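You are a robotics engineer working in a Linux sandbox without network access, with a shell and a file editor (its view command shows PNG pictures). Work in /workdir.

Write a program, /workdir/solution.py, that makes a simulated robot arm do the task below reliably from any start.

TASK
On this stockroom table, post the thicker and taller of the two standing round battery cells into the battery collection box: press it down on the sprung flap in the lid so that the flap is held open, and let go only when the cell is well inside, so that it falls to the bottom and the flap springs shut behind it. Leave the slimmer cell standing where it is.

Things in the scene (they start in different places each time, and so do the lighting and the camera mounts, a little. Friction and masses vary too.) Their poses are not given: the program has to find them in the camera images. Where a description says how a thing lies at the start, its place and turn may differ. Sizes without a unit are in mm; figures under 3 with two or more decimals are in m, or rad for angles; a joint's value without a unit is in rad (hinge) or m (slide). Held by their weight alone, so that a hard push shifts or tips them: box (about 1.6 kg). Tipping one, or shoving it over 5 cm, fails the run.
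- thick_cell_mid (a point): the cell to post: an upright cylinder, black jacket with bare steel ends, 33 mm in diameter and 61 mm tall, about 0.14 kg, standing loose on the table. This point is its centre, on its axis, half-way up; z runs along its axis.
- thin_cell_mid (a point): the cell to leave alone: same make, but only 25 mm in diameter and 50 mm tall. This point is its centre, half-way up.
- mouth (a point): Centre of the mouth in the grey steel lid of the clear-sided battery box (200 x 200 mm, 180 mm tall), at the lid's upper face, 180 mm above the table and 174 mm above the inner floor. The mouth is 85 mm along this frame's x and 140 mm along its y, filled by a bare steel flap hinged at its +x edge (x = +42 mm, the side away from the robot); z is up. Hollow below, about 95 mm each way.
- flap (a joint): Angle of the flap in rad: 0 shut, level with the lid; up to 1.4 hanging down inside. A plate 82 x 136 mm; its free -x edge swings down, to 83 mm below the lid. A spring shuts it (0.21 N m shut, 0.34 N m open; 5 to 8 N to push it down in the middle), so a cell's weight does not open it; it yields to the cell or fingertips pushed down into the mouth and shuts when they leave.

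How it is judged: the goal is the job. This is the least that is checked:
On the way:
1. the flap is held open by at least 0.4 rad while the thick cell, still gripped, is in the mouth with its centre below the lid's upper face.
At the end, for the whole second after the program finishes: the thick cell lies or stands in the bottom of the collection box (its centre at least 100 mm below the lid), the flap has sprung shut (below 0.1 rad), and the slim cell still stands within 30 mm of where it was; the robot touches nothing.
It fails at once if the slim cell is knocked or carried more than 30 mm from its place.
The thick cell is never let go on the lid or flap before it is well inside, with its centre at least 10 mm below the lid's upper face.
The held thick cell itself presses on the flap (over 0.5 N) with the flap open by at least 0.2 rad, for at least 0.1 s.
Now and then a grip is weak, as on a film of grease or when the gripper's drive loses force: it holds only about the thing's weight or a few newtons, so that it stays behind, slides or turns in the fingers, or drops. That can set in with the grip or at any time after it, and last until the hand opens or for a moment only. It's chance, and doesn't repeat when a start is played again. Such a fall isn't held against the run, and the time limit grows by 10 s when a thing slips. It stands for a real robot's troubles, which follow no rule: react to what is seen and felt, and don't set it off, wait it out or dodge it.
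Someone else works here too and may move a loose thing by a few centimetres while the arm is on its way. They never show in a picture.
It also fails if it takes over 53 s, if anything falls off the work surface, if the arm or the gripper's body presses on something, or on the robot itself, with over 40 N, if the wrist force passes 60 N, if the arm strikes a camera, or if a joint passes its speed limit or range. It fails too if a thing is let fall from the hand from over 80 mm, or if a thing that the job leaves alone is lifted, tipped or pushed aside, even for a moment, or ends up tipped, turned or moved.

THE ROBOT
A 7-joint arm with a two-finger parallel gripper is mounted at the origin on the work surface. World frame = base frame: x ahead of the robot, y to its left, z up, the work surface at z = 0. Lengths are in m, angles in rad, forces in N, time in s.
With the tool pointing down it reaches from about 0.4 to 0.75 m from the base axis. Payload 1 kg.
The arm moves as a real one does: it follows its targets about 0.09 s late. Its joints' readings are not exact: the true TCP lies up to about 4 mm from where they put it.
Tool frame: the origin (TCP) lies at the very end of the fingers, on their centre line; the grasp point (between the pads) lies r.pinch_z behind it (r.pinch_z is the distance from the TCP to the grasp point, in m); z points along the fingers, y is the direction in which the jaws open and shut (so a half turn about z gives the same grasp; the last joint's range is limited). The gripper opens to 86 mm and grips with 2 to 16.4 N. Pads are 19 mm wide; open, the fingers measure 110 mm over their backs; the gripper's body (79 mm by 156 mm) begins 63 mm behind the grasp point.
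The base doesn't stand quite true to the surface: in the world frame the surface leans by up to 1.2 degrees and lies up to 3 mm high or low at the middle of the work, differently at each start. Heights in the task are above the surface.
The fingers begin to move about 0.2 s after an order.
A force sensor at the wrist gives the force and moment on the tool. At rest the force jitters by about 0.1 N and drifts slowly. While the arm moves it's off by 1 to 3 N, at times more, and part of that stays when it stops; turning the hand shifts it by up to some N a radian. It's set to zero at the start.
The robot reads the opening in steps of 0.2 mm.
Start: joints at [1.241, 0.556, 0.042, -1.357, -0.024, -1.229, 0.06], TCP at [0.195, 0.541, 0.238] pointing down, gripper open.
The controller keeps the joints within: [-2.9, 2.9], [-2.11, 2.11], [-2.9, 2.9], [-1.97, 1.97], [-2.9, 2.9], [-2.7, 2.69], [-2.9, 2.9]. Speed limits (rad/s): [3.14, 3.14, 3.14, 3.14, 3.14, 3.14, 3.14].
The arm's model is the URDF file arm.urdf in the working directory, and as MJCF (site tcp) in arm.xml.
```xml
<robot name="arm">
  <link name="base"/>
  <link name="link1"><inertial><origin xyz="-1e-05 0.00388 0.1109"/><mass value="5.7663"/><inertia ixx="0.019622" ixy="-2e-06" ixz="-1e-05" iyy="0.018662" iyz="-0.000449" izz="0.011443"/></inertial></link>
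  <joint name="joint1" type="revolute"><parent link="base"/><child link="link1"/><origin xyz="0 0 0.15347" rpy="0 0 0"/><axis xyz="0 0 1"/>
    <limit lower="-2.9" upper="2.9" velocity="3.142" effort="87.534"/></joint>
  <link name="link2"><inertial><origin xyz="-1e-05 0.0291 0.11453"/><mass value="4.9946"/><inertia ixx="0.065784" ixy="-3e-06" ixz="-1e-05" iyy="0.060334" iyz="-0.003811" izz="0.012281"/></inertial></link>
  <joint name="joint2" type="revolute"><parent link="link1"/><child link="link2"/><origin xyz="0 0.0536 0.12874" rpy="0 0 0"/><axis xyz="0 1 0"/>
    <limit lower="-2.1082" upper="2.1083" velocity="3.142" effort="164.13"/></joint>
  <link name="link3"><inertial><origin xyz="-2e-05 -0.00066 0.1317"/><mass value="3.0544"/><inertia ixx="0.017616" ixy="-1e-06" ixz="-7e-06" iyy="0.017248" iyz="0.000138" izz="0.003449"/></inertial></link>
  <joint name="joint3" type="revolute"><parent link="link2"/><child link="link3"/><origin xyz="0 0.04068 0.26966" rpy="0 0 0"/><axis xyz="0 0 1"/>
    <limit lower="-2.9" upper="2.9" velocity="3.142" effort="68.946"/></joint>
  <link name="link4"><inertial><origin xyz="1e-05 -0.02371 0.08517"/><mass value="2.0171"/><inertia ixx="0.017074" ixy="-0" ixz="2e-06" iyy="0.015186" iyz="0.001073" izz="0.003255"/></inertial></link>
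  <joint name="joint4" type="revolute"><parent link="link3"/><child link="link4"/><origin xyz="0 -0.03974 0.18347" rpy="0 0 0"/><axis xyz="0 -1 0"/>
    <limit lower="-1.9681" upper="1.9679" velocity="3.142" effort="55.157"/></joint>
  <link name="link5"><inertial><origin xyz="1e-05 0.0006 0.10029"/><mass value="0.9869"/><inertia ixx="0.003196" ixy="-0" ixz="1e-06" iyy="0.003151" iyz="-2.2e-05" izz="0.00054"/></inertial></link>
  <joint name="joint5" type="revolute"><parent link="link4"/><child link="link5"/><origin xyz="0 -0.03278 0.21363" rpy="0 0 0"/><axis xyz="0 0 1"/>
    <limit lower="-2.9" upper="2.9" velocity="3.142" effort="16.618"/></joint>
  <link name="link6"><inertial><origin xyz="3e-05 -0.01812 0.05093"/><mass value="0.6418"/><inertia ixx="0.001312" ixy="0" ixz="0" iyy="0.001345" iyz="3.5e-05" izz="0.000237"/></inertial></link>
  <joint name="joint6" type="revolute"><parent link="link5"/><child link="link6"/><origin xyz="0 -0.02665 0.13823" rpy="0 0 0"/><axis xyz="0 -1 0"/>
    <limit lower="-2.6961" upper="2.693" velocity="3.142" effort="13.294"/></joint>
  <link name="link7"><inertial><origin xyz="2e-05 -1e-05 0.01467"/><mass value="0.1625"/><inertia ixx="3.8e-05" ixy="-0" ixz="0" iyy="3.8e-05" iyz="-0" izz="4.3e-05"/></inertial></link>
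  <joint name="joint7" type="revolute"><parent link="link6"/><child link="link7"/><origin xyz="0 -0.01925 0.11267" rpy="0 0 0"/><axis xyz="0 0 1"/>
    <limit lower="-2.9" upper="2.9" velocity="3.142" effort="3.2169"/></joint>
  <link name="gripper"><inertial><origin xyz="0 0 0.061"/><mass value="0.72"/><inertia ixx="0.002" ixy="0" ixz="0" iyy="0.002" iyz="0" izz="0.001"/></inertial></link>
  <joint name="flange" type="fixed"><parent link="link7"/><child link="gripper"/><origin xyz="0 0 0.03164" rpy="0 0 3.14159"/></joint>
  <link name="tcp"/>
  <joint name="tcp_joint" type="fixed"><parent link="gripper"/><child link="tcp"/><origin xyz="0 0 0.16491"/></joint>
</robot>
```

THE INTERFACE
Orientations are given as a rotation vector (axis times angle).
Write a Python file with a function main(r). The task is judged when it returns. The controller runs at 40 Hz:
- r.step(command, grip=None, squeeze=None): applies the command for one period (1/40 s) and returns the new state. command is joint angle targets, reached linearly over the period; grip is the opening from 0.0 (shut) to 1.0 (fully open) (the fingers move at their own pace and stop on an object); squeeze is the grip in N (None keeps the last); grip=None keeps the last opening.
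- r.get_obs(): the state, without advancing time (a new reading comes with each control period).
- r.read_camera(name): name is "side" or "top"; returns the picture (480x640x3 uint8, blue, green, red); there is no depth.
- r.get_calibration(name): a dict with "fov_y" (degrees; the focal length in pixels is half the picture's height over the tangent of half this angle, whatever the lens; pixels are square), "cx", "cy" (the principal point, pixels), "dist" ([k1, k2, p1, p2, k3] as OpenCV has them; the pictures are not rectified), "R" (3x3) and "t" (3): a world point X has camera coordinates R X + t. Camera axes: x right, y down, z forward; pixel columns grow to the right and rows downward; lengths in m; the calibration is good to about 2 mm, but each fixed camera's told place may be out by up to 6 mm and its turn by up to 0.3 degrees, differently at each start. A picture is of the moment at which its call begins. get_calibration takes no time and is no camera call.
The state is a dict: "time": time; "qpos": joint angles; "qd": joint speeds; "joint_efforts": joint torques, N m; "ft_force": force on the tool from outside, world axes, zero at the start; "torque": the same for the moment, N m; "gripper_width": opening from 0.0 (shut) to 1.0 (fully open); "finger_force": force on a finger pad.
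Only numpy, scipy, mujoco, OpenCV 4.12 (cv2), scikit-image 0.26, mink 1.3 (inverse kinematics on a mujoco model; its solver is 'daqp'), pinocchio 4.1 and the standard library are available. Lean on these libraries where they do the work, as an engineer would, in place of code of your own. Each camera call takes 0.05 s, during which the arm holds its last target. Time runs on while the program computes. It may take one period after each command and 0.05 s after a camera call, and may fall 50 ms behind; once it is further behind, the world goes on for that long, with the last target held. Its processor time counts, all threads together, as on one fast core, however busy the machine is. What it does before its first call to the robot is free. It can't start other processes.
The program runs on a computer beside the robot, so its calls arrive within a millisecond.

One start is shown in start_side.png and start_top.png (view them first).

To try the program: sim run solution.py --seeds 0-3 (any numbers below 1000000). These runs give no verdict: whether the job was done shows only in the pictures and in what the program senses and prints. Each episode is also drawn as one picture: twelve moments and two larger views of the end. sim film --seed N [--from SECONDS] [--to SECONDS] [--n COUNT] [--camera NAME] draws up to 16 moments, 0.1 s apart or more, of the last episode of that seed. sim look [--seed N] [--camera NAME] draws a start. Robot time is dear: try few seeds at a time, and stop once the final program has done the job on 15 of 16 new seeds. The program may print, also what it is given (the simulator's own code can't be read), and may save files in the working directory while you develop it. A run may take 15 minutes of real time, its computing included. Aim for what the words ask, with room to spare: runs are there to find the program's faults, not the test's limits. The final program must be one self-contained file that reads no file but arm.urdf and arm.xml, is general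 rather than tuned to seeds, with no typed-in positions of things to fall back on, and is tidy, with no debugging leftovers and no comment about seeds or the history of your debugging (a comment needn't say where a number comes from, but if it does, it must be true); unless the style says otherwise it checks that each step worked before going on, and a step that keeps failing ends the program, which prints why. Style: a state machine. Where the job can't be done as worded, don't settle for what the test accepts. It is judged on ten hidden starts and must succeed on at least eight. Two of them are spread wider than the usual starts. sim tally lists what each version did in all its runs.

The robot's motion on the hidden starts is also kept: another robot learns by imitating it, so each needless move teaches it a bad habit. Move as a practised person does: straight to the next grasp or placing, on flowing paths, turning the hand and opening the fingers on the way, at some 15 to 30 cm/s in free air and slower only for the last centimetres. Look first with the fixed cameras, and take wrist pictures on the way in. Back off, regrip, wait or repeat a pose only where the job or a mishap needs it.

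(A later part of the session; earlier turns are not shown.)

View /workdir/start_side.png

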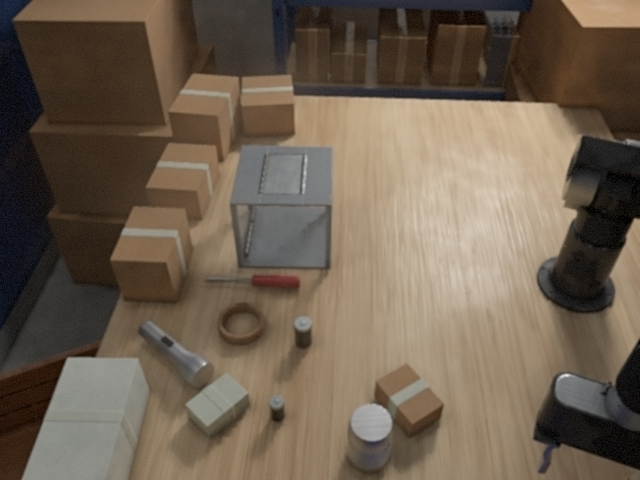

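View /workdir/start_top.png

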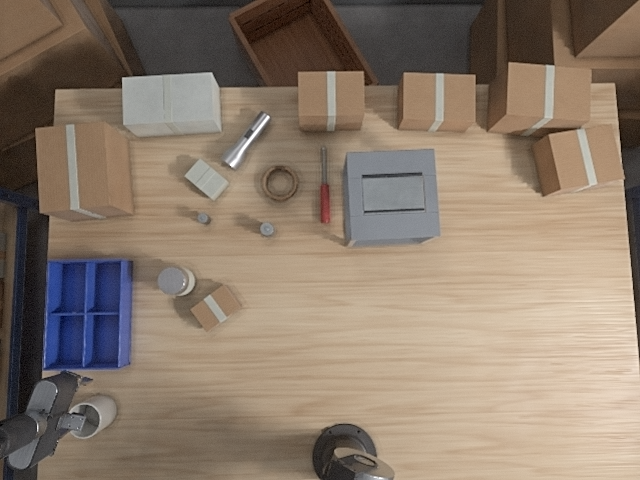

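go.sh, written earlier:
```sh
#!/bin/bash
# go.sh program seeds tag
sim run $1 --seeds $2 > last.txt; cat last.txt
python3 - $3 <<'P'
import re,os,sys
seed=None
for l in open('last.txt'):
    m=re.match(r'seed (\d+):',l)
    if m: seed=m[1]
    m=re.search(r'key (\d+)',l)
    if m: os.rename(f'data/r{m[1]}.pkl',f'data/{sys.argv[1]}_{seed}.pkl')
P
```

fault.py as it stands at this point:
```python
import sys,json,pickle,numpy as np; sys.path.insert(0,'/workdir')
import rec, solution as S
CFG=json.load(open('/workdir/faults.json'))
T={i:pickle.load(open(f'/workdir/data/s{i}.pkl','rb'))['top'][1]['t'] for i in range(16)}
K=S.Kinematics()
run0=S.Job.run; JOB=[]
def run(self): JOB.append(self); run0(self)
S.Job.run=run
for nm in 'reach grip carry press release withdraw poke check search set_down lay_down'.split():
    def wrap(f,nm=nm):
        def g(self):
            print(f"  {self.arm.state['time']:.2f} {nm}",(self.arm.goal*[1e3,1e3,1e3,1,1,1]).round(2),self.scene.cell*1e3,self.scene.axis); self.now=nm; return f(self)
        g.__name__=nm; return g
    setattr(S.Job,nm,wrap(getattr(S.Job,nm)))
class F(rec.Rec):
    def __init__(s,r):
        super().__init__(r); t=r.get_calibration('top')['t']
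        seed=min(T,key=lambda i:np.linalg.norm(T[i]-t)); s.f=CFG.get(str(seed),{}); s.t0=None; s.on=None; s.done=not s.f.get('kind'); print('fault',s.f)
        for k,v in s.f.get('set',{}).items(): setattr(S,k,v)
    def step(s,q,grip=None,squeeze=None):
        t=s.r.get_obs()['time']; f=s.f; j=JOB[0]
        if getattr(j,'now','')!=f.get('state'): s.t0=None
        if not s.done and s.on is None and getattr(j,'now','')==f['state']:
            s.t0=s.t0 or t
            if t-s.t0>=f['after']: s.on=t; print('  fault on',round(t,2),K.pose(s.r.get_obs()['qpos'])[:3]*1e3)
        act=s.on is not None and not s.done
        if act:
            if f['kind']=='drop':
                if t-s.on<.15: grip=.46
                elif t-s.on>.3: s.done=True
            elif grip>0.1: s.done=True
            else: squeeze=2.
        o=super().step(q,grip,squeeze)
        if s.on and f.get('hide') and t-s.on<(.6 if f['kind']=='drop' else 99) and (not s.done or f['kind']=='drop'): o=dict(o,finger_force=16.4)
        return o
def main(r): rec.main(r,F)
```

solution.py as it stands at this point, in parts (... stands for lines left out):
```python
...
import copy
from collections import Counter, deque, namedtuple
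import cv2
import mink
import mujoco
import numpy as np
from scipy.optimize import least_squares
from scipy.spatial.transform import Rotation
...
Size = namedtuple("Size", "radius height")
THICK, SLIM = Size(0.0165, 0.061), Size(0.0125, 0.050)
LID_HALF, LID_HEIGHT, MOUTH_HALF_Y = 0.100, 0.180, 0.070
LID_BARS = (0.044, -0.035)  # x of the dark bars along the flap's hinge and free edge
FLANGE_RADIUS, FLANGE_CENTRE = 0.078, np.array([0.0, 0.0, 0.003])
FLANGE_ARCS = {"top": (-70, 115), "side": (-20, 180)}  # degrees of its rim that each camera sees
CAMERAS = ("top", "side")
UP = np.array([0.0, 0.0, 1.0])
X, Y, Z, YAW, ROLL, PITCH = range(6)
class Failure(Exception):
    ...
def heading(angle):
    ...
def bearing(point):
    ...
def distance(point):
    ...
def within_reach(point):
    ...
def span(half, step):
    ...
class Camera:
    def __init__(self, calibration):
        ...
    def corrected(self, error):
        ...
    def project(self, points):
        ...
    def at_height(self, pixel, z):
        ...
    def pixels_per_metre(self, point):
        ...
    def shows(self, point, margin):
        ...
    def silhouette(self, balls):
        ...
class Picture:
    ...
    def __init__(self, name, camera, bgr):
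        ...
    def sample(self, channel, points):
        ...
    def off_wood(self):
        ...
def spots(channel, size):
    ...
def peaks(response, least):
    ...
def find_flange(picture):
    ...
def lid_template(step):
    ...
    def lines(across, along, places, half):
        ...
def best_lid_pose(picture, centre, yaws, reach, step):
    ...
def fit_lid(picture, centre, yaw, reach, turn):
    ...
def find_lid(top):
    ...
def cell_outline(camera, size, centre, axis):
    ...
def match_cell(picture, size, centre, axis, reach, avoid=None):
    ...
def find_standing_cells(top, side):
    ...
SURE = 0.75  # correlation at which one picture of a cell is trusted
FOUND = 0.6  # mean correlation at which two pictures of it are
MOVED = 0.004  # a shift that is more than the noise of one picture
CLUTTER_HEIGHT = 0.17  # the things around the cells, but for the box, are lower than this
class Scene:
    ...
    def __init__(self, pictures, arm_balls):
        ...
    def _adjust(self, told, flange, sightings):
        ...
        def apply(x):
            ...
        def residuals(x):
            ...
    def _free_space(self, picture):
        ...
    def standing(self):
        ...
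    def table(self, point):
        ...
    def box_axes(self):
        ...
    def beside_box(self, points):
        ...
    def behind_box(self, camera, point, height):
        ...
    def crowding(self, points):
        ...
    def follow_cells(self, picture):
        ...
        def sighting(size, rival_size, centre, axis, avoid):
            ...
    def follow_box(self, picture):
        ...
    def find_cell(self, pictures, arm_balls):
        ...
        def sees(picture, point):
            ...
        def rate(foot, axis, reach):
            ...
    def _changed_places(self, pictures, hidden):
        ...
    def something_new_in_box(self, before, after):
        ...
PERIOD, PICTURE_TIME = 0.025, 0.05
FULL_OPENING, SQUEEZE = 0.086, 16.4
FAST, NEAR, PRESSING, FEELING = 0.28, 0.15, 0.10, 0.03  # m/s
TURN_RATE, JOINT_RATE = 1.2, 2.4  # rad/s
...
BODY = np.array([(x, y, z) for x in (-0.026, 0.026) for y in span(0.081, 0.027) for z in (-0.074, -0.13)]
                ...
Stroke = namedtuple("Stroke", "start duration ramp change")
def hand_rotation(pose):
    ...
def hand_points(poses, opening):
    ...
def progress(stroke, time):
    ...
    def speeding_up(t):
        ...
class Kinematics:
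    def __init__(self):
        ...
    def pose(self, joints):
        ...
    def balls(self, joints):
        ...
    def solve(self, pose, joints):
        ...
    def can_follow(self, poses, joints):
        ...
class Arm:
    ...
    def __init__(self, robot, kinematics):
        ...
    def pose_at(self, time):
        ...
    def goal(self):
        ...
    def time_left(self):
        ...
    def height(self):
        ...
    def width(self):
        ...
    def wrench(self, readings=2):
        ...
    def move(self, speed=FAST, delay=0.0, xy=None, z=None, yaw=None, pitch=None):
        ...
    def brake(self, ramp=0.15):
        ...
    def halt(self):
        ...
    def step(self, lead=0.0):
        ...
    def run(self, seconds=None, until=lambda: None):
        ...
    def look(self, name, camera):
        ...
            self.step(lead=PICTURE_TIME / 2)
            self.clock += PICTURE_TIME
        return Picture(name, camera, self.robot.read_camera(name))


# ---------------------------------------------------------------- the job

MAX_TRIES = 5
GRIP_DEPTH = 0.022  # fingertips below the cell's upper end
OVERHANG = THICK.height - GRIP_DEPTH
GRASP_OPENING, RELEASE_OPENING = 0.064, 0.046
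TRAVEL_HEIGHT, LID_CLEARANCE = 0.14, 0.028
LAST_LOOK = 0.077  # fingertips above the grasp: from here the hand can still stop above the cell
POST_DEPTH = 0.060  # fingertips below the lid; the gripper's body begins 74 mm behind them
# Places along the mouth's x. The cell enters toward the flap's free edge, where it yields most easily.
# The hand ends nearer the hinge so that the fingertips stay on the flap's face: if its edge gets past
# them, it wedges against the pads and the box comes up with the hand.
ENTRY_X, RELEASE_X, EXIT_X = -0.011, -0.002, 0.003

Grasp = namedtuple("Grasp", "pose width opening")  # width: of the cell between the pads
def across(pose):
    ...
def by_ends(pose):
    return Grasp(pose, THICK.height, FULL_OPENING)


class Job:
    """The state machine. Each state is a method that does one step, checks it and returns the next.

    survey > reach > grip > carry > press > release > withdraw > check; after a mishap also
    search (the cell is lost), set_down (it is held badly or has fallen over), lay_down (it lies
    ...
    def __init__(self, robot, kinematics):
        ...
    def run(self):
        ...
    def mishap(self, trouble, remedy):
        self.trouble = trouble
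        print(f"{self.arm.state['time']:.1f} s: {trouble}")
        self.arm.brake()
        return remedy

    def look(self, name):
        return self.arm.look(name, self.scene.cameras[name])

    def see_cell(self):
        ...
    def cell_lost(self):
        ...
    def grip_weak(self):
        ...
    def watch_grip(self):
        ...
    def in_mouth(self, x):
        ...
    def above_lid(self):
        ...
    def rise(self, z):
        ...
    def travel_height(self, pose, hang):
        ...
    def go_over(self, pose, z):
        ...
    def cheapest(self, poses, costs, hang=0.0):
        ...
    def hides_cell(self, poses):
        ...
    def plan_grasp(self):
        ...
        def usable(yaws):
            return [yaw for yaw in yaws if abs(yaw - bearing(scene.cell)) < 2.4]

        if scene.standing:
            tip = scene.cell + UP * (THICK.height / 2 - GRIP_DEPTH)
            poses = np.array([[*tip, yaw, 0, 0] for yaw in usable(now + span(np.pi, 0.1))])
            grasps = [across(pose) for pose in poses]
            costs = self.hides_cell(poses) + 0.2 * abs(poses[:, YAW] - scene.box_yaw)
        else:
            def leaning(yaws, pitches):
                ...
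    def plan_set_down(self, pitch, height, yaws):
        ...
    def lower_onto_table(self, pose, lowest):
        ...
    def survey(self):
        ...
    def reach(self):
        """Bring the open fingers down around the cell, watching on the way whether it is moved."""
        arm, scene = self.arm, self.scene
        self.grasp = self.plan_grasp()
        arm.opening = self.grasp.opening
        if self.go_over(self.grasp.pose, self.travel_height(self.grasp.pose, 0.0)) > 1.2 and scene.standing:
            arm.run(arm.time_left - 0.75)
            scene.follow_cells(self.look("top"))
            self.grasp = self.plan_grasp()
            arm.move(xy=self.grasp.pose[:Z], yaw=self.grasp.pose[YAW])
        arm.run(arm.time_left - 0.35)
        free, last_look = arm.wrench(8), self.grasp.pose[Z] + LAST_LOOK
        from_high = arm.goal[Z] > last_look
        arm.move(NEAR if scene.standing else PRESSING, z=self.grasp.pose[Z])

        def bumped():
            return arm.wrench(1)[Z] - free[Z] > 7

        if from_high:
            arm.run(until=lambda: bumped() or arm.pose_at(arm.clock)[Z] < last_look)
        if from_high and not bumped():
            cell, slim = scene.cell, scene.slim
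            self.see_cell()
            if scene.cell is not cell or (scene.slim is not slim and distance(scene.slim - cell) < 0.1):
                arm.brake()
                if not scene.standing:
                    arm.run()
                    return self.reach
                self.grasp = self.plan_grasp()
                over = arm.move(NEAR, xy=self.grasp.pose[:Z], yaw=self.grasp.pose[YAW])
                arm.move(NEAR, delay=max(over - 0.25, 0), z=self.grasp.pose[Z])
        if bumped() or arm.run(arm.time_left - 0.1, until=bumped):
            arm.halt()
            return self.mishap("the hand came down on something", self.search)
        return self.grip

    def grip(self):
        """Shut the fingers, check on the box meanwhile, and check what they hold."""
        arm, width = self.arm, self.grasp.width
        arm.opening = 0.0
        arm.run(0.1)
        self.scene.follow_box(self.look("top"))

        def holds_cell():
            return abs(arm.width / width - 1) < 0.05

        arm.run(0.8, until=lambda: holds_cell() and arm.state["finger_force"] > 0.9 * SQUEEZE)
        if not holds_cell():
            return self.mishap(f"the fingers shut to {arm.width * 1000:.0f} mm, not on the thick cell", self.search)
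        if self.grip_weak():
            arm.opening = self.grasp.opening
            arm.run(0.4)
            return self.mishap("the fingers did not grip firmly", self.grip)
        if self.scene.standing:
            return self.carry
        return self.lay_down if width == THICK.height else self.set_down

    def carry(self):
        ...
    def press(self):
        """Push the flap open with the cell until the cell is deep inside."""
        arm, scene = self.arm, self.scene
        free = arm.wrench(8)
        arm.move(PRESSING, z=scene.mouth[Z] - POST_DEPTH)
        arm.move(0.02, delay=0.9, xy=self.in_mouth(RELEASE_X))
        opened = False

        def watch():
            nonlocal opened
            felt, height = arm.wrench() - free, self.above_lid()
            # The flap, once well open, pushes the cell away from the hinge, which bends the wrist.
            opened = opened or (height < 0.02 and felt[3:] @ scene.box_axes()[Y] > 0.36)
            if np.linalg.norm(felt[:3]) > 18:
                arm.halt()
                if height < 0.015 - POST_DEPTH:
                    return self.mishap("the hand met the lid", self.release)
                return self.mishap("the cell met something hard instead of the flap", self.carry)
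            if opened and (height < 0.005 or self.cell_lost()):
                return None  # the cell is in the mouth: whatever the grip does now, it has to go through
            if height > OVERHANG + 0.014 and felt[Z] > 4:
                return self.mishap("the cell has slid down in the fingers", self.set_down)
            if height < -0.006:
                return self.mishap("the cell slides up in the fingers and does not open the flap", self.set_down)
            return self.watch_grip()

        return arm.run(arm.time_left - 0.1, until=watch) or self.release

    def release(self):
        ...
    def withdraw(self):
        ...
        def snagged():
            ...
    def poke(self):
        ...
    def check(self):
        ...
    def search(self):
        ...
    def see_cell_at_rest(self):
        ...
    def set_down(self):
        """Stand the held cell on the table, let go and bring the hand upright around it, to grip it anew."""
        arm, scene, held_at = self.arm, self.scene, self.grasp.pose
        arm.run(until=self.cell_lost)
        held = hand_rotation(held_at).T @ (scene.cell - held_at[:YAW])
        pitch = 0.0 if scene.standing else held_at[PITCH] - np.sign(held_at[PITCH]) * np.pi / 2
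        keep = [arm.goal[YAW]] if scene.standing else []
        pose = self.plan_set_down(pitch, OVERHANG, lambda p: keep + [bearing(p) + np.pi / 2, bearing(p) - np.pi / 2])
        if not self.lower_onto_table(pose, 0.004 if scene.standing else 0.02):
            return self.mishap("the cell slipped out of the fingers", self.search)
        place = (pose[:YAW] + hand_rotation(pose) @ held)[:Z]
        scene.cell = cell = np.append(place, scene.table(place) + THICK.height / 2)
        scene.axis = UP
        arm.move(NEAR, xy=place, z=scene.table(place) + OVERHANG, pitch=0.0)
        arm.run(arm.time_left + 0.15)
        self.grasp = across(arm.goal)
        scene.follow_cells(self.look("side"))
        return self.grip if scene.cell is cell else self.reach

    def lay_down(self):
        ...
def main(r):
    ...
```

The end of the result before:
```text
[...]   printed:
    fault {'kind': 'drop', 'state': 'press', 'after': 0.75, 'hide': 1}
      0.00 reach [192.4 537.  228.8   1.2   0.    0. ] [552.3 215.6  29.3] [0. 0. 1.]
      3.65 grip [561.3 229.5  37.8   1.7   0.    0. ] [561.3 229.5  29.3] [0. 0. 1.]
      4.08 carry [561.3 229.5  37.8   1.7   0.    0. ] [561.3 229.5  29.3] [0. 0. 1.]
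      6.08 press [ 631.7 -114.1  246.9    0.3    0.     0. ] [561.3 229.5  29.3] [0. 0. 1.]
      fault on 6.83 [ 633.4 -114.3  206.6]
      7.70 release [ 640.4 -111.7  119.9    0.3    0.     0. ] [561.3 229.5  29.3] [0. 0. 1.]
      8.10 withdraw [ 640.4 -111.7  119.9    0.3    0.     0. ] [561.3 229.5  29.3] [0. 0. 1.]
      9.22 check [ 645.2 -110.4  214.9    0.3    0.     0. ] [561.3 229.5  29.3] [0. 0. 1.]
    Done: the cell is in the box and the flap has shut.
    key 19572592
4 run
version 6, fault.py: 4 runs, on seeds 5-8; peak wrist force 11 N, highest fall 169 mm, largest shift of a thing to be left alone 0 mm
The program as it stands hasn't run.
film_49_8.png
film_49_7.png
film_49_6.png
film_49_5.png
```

```bash
cd /workdir; python3 - <<'E'
s=open('solution.py').read()
def rep(a,b):
    global s
    assert s.count(a)==1,a
    s=s.replace(a,b)
rep('''            poses = np.array([[*tip, yaw, 0, 0] for yaw in usable(now + span(np.pi, 0.1))])
            grasps = [across(pose) for pose in poses]
            costs = self.hides_cell(poses) + 0.2 * abs(poses[:, YAW] - scene.box_yaw)
''','''            pitches = (0.0, -0.4, 0.4) if scene.beside_box(tip) < 0.04 else (0.0,)  # to lean away from the box
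            poses = np.array([[*tip, yaw, 0, pitch] for yaw in usable(now + span(np.pi, 0.1)) for pitch in pitches])
            grasps = [across(pose) for pose in poses]
            costs = self.hides_cell(poses) + 0.2 * abs(poses[:, YAW] - scene.box_yaw) + 20 * abs(poses[:, PITCH])
''')
rep('''            self.grasp = self.plan_grasp()
            arm.move(xy=self.grasp.pose[:Z], yaw=self.grasp.pose[YAW])
        arm.run(arm.time_left - 0.35)''','''            self.grasp = self.plan_grasp()
            self.go_over(self.grasp.pose, self.travel_height(self.grasp.pose, 0.0))
        arm.run(arm.time_left - 0.35)''')
rep('''                arm.brake()
                if not scene.standing:
                    arm.run()
                    return self.reach
                self.grasp = self.plan_grasp()
''','''                arm.brake()
                planned, self.grasp = self.grasp.pose, self.plan_grasp()
                if planned[PITCH] or self.grasp.pose[PITCH] or abs(self.grasp.pose[YAW] - planned[YAW]) > 0.7:
                    arm.run()
                    return self.mishap("the cell has moved and needs another grasp", self.reach)
''')
rep('''        if self.scene.standing:
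            return self.carry
''','''        if self.scene.standing and not self.grasp.pose[PITCH]:
            return self.carry
''')
rep("pitch = 0.0 if scene.standing else held_at[PITCH] - np.sign(held_at[PITCH]) * np.pi / 2","pitch = held_at[PITCH] - (0.0 if scene.standing else np.sign(held_at[PITCH]) * np.pi / 2)")
rep("0.004 if scene.standing else 0.02)","0.02 if pitch else 0.004)")
rep("self.grasp = across(arm.goal)","self.grasp = across(np.r_[arm.goal[:ROLL], 0.0, 0.0])")
rep("MAX_TRIES = 5","MAX_TRIES = 6")
rep("set_down (it is held badly or has fallen over)","set_down (it is held badly or at a slant)")
open('solution.py','w').write(s)
s=open('fault.py').read()
s=s.replace("        t=s.r.get_obs()['time']; f=s.f; j=JOB[0]\n","""        t=s.r.get_obs()['time']; f=s.f; j=JOB[0]
        if getattr(j,'now','')=='poke': vars(S).update(ORIG)
""").replace("K=S.Kinematics()","K=S.Kinematics(); ORIG={k:getattr(S,k) for k in('POST_DEPTH','RELEASE_X','EXIT_X')}")
s=s.replace("self.now=nm; return f(self)","self.now=nm; nm=='poke' and vars(S).update(ORIG); return f(self)")
open('fault.py','w').write(s)
E
cat > faults.json <<'E'
{"7":{"kind":"drop","state":"carry","after":1.2,"hide":1},
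 "8":{"kind":"drop","state":"press","after":0.5,"hide":1},
 "9":{"set":{"POST_DEPTH":0.067,"RELEASE_X":-0.016,"EXIT_X":-0.018}},
 "10":{"kind":"drop","state":"press","after":0.62,"hide":1}}
E
./go.sh fault.py 7-10 f | grep -v drawn; sim tally | tail -2; ls -t pics | head -4
```

```text
seed 7: ran (10.67 s, 0.64 s of it while the program computed)
  peaks (forces smoothed over 0.04 s; joint_speed as a share of its limit): {'wrist_N': 3.69, 'joint_speed': 0.7}
  printed:
    fault {'kind': 'drop', 'state': 'carry', 'after': 1.2, 'hide': 1}
      0.00 reach [193.9 540.2 231.5   1.2   0.    0. ] [499.  250.3  30.4] [0. 0. 1.]
      2.85 grip [499.  250.3  38.9   1.2   0.    0. ] [499.  250.3  30.4] [0. 0. 1.]
      3.27 carry [499.  250.3  38.9   1.2   0.    0. ] [499.  250.3  30.4] [0. 0. 1.]
      fault on 4.5 [516.2 150.3 244.8]
    5.0 s: the cell slipped out of the fingers
      4.95 search [540.6 -21.6 247.7   0.1  -0.   -0. ] [499.  250.3  30.4] [0. 0. 1.]
      7.87 reach [ 360.2 -215.9  271.7   -0.     0.     0. ] [525.2  39.5  30.9] [0. 0. 1.]
    Stopped: the hand cannot get at the cell without striking something.
    key 19677243
seed 8: ran (26.72 s, 0.6 s of it while the program computed)
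  peaks (forces smoothed over 0.04 s; joint_speed as a share of its limit): {'wrist_N': 8.3, 'joint_speed': 0.75}; upsets: ['thick_cell was moved 16 mm at 1.9 s']
  printed:
    fault {'kind': 'drop', 'state': 'press', 'after': 0.5, 'hide': 1}
      0.00 reach [192.4 537.  228.8   1.2   0.    0. ] [552.3 215.6  29.3] [0. 0. 1.]
      3.67 grip [561.3 229.5  37.8   1.7   0.    0. ] [561.3 229.5  29.3] [0. 0. 1.]
      4.09 carry [561.3 229.5  37.8   1.7   0.    0. ] [561.3 229.5  29.3] [0. 0. 1.]
      6.09 press [ 631.7 -114.1  246.9    0.3    0.     0. ] [561.3 229.5  29.3] [0. 0. 1.]
      fault on 6.59 [ 632.8 -112.7  229.5]
    7.1 s: the cell slipped out of the fingers
      7.07 search [ 632.8 -113.8  164.4    0.3   -0.     0. ] [561.3 229.5  29.3] [0. 0. 1.]
      11.30 reach [ 327.1 -263.4  270.9   -0.2    0.     0. ] [ 562.9 -123.1  196.4] [0.8 0.6 0. ]
      13.32 grip [ 560.5 -124.9  192.4    0.6    0.    -0.5] [ 562.9 -123.1  196.4] [0.8 0.6 0. ]
      13.75 set_down [ 560.5 -124.9  192.4    0.6    0.    -0.5] [ 562.9 -123.1  196.4] [0.8 0.6 0. ]
      20.15 grip [408.9 -96.   38.6   1.3   0.    0. ] [408.9 -95.9  30.1] [0. 0. 1.]
      20.62 carry [408.9 -96.   38.6   1.3   0.    0. ] [408.9 -95.9  30.1] [0. 0. 1.]
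      22.25 press [ 631.7 -114.1  246.9    0.3    0.     0. ] [408.9 -95.9  30.1] [0. 0. 1.]
      23.88 release [ 640.4 -111.7  119.9    0.3    0.     0. ] [408.9 -95.9  30.1] [0. 0. 1.]
      24.25 withdraw [ 640.4 -111.7  119.9    0.3    0.     0. ] [408.9 -95.9  30.1] [0. 0. 1.]
      25.38 check [ 645.2 -110.4  214.9    0.3    0.     0. ] [408.9 -95.9  30.1] [0. 0. 1.]
    Done: the cell is in the box and the flap has shut.
    key 19704091
seed 9: ran (16.62 s, 0.12 s of it while the program computed)
  peaks (forces smoothed over 0.04 s; joint_speed as a share of its limit): {'wrist_N': 19.3, 'joint_speed': 0.36}; upsets: ['thick_cell was moved 22 mm at 1.5 s']
  printed:
    fault {'set': {'POST_DEPTH': 0.067, 'RELEASE_X': -0.016, 'EXIT_X': -0.018}}
      0.00 reach [193.9 541.2 238.2   1.2   0.    0. ] [399.  268.8  25.3] [0. 0. 1.]
      2.75 grip [380.5 258.6  33.8   0.7   0.    0. ] [380.5 258.6  25.3] [0. 0. 1.]
      3.17 carry [380.5 258.6  33.8   0.7   0.    0. ] [380.5 258.6  25.3] [0. 0. 1.]
      5.95 press [ 514.2 -291.6  243.2    0.2    0.     0. ] [380.5 258.6  25.3] [0. 0. 1.]
      7.65 release [ 509.3 -292.8  109.2    0.2    0.     0. ] [380.5 258.6  25.3] [0. 0. 1.]
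      8.03 withdraw [ 509.3 -292.8  109.2    0.2    0.     0. ] [380.5 258.6  25.3] [0. 0. 1.]
    8.5 s: the fingers caught on the flap
      8.53 poke [ 507.4 -293.3  164.5    0.2    0.     0. ] [380.5 258.6  25.3] [0. 0. 1.]
      9.95 withdraw [ 534.5 -286.3  120.2    0.2    0.     0. ] [380.5 258.6  25.3] [0. 0. 1.]
    10.2 s: the fingers caught on the flap
      10.25 poke [ 527.7 -288.1  146.     0.2    0.     0. ] [380.5 258.6  25.3] [0. 0. 1.]
      11.03 withdraw [ 534.5 -286.3  120.2    0.2    0.     0. ] [380.5 258.6  25.3] [0. 0. 1.]
    11.3 s: the fingers caught on the flap
      11.32 poke [ 527.7 -288.1  146.     0.2    0.     0. ] [380.5 258.6  25.3] [0. 0. 1.]
      12.10 withdraw [ 534.5 -286.3  120.2    0.2    0.     0. ] [380.5 258.6  25.3] [0. 0. 1.]
    12.4 s: the fingers caught on the flap
      12.40 poke [ 527.7 -288.1  146.     0.2    0.     0. ] [380.5 258.6  25.3] [0. 0. 1.]
      13.18 withdraw [ 534.5 -286.3  120.2    0.2    0.     0. ] [380.5 258.6  25.3] [0. 0. 1.]
    13.5 s: the fingers caught on the flap
      13.47 poke [ 527.7 -288.1  146.     0.2    0.     0. ] [380.5 258.6  25.3] [0. 0. 1.]
      14.25 withdraw [ 534.5 -286.3  120.2    0.2    0.     0. ] [380.5 258.6  25.3] [0. 0. 1.]
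    14.6 s: the fingers caught on the flap
      14.55 poke [ 527.7 -288.1  146.     0.2    0.     0. ] [380.5 258.6  25.3] [0. 0. 1.]
    Stopped: 6 tries at 'withdraw' were not enough; last, the fingers caught on the flap.
    key 19690659
seed 10: ran (50.75 s, 1.57 s of it while the program computed)
  peaks (forces smoothed over 0.04 s; joint_speed as a share of its limit): {'wrist_N': 38.02, 'joint_speed': 0.54}
  printed:
    fault {'kind': 'drop', 'state': 'press', 'after': 0.62, 'hide': 1}
      0.00 reach [193.4 540.4 231.6   1.2   0.    0. ] [467.4 278.9  27.8] [0. 0. 1.]
      2.72 grip [467.4 278.9  36.3   0.9   0.    0. ] [467.4 278.9  27.8] [0. 0. 1.]
      3.14 carry [467.4 278.9  36.3   0.9   0.    0. ] [467.4 278.9  27.8] [0. 0. 1.]
      5.62 press [ 622.6 -185.3  242.8   -0.3    0.     0. ] [467.4 278.9  27.8] [0. 0. 1.]
      fault on 6.24 [ 623.  -184.4  211.4]
    6.7 s: the cell slides up in the fingers and does not open the flap
      6.69 set_down [ 626.2 -186.5  150.3   -0.3    0.     0. ] [467.4 278.9  27.8] [0. 0. 1.]
    6.7 s: the cell slipped out of the fingers
      6.72 search [ 626.6 -186.7  148.1   -0.3    0.     0. ] [467.4 278.9  27.8] [0. 0. 1.]
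      11.04 reach [ 295.8 -298.2  266.8   -0.3    0.     0. ] [ 624.3 -176.4  192.3] [-0.9  0.4  0. ]
      13.32 grip [ 621.5 -175.3  188.3   -0.4    0.    -0.5] [ 624.3 -176.4  192.3] [-0.9  0.4  0. ]
      13.75 set_down [ 621.5 -175.3  188.3   -0.4    0.    -0.5] [ 624.3 -176.4  192.3] [-0.9  0.4  0. ]
    14.2 s: the cell slipped out of the fingers
      14.20 search [ 625.3 -176.4  245.5   -0.4    0.    -0.5] [ 624.3 -176.4  192.3] [-0.9  0.4  0. ]
      17.57 reach [ 300.1 -293.9  266.8   -0.3    0.     0. ] [ 625.8 -160.7  192.3] [-0.9  0.4  0. ]
      19.86 grip [ 623.  -159.7  188.3   -0.4    0.    -0.5] [ 625.8 -160.7  192.3] [-0.9  0.4  0. ]
    20.8 s: the fingers shut to 35 mm, not on the thick cell
      20.81 search [ 623.  -159.7  188.3   -0.4    0.    -0.5] [ 625.8 -160.7  192.3] [-0.9  0.4  0. ]
      24.57 reach [ 307.1 -286.6  266.8   -0.2    0.     0. ] [ 633.6 -148.3  192.3] [-0.8  0.5  0. ]
      26.88 grip [ 631.1 -146.7  188.3   -0.6    0.    -0.5] [ 633.6 -148.3  192.3] [-0.8  0.5  0. ]
    27.8 s: the fingers shut to 36 mm, not on the thick cell
      27.83 search [ 631.1 -146.7  188.3   -0.6    0.    -0.5] [ 633.6 -148.3  192.3] [-0.8  0.5  0. ]
      31.67 reach [ 313.4 -279.6  266.8   -0.2    0.     0. ] [ 641.8 -146.4  192.3] [-0.6  0.8  0. ]
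      33.96 grip [ 639.9 -144.1  188.3   -0.9    0.    -0.5] [ 641.8 -146.4  192.3] [-0.6  0.8  0. ]
      34.38 set_down [ 639.9 -144.1  188.3   -0.9    0.    -0.5] [ 641.8 -146.4  192.3] [-0.6  0.8  0. ]
      40.86 reach [498.7 -36.   35.4   1.5   0.    0. ] [501.2 -23.4  26.9] [0. 0. 1.]
      42.91 grip [501.2 -23.4  35.4   1.9   0.    0. ] [501.2 -23.4  26.9] [0. 0. 1.]
      43.33 carry [501.2 -23.4  35.4   1.9   0.    0. ] [501.2 -23.4  26.9] [0. 0. 1.]
      46.21 press [ 622.6 -185.3  242.8   -0.3    0.     0. ] [501.2 -23.4  26.9] [0. 0. 1.]
      47.83 release [ 631.2 -188.2  115.8   -0.3    0.     0. ] [501.2 -23.4  26.9] [0. 0. 1.]
      48.21 withdraw [ 631.2 -188.2  115.8   -0.3    0.     0. ] [501.2 -23.4  26.9] [0. 0. 1.]
      49.33 check [ 635.9 -189.8  210.8   -0.3    0.     0. ] [501.2 -23.4  26.9] [0. 0. 1.]
    Done: the cell is in the box and the flap has shut.
    key 19750723
4 run
version 7, fault.py: 4 runs, on seeds 7-10; peak wrist force 38 N, highest fall 153 mm, largest shift of a thing to be left alone 0 mm
The program as it stands hasn't run.
film_53_10.png
film_53_9.png
film_53_8.png
film_53_7.png
```

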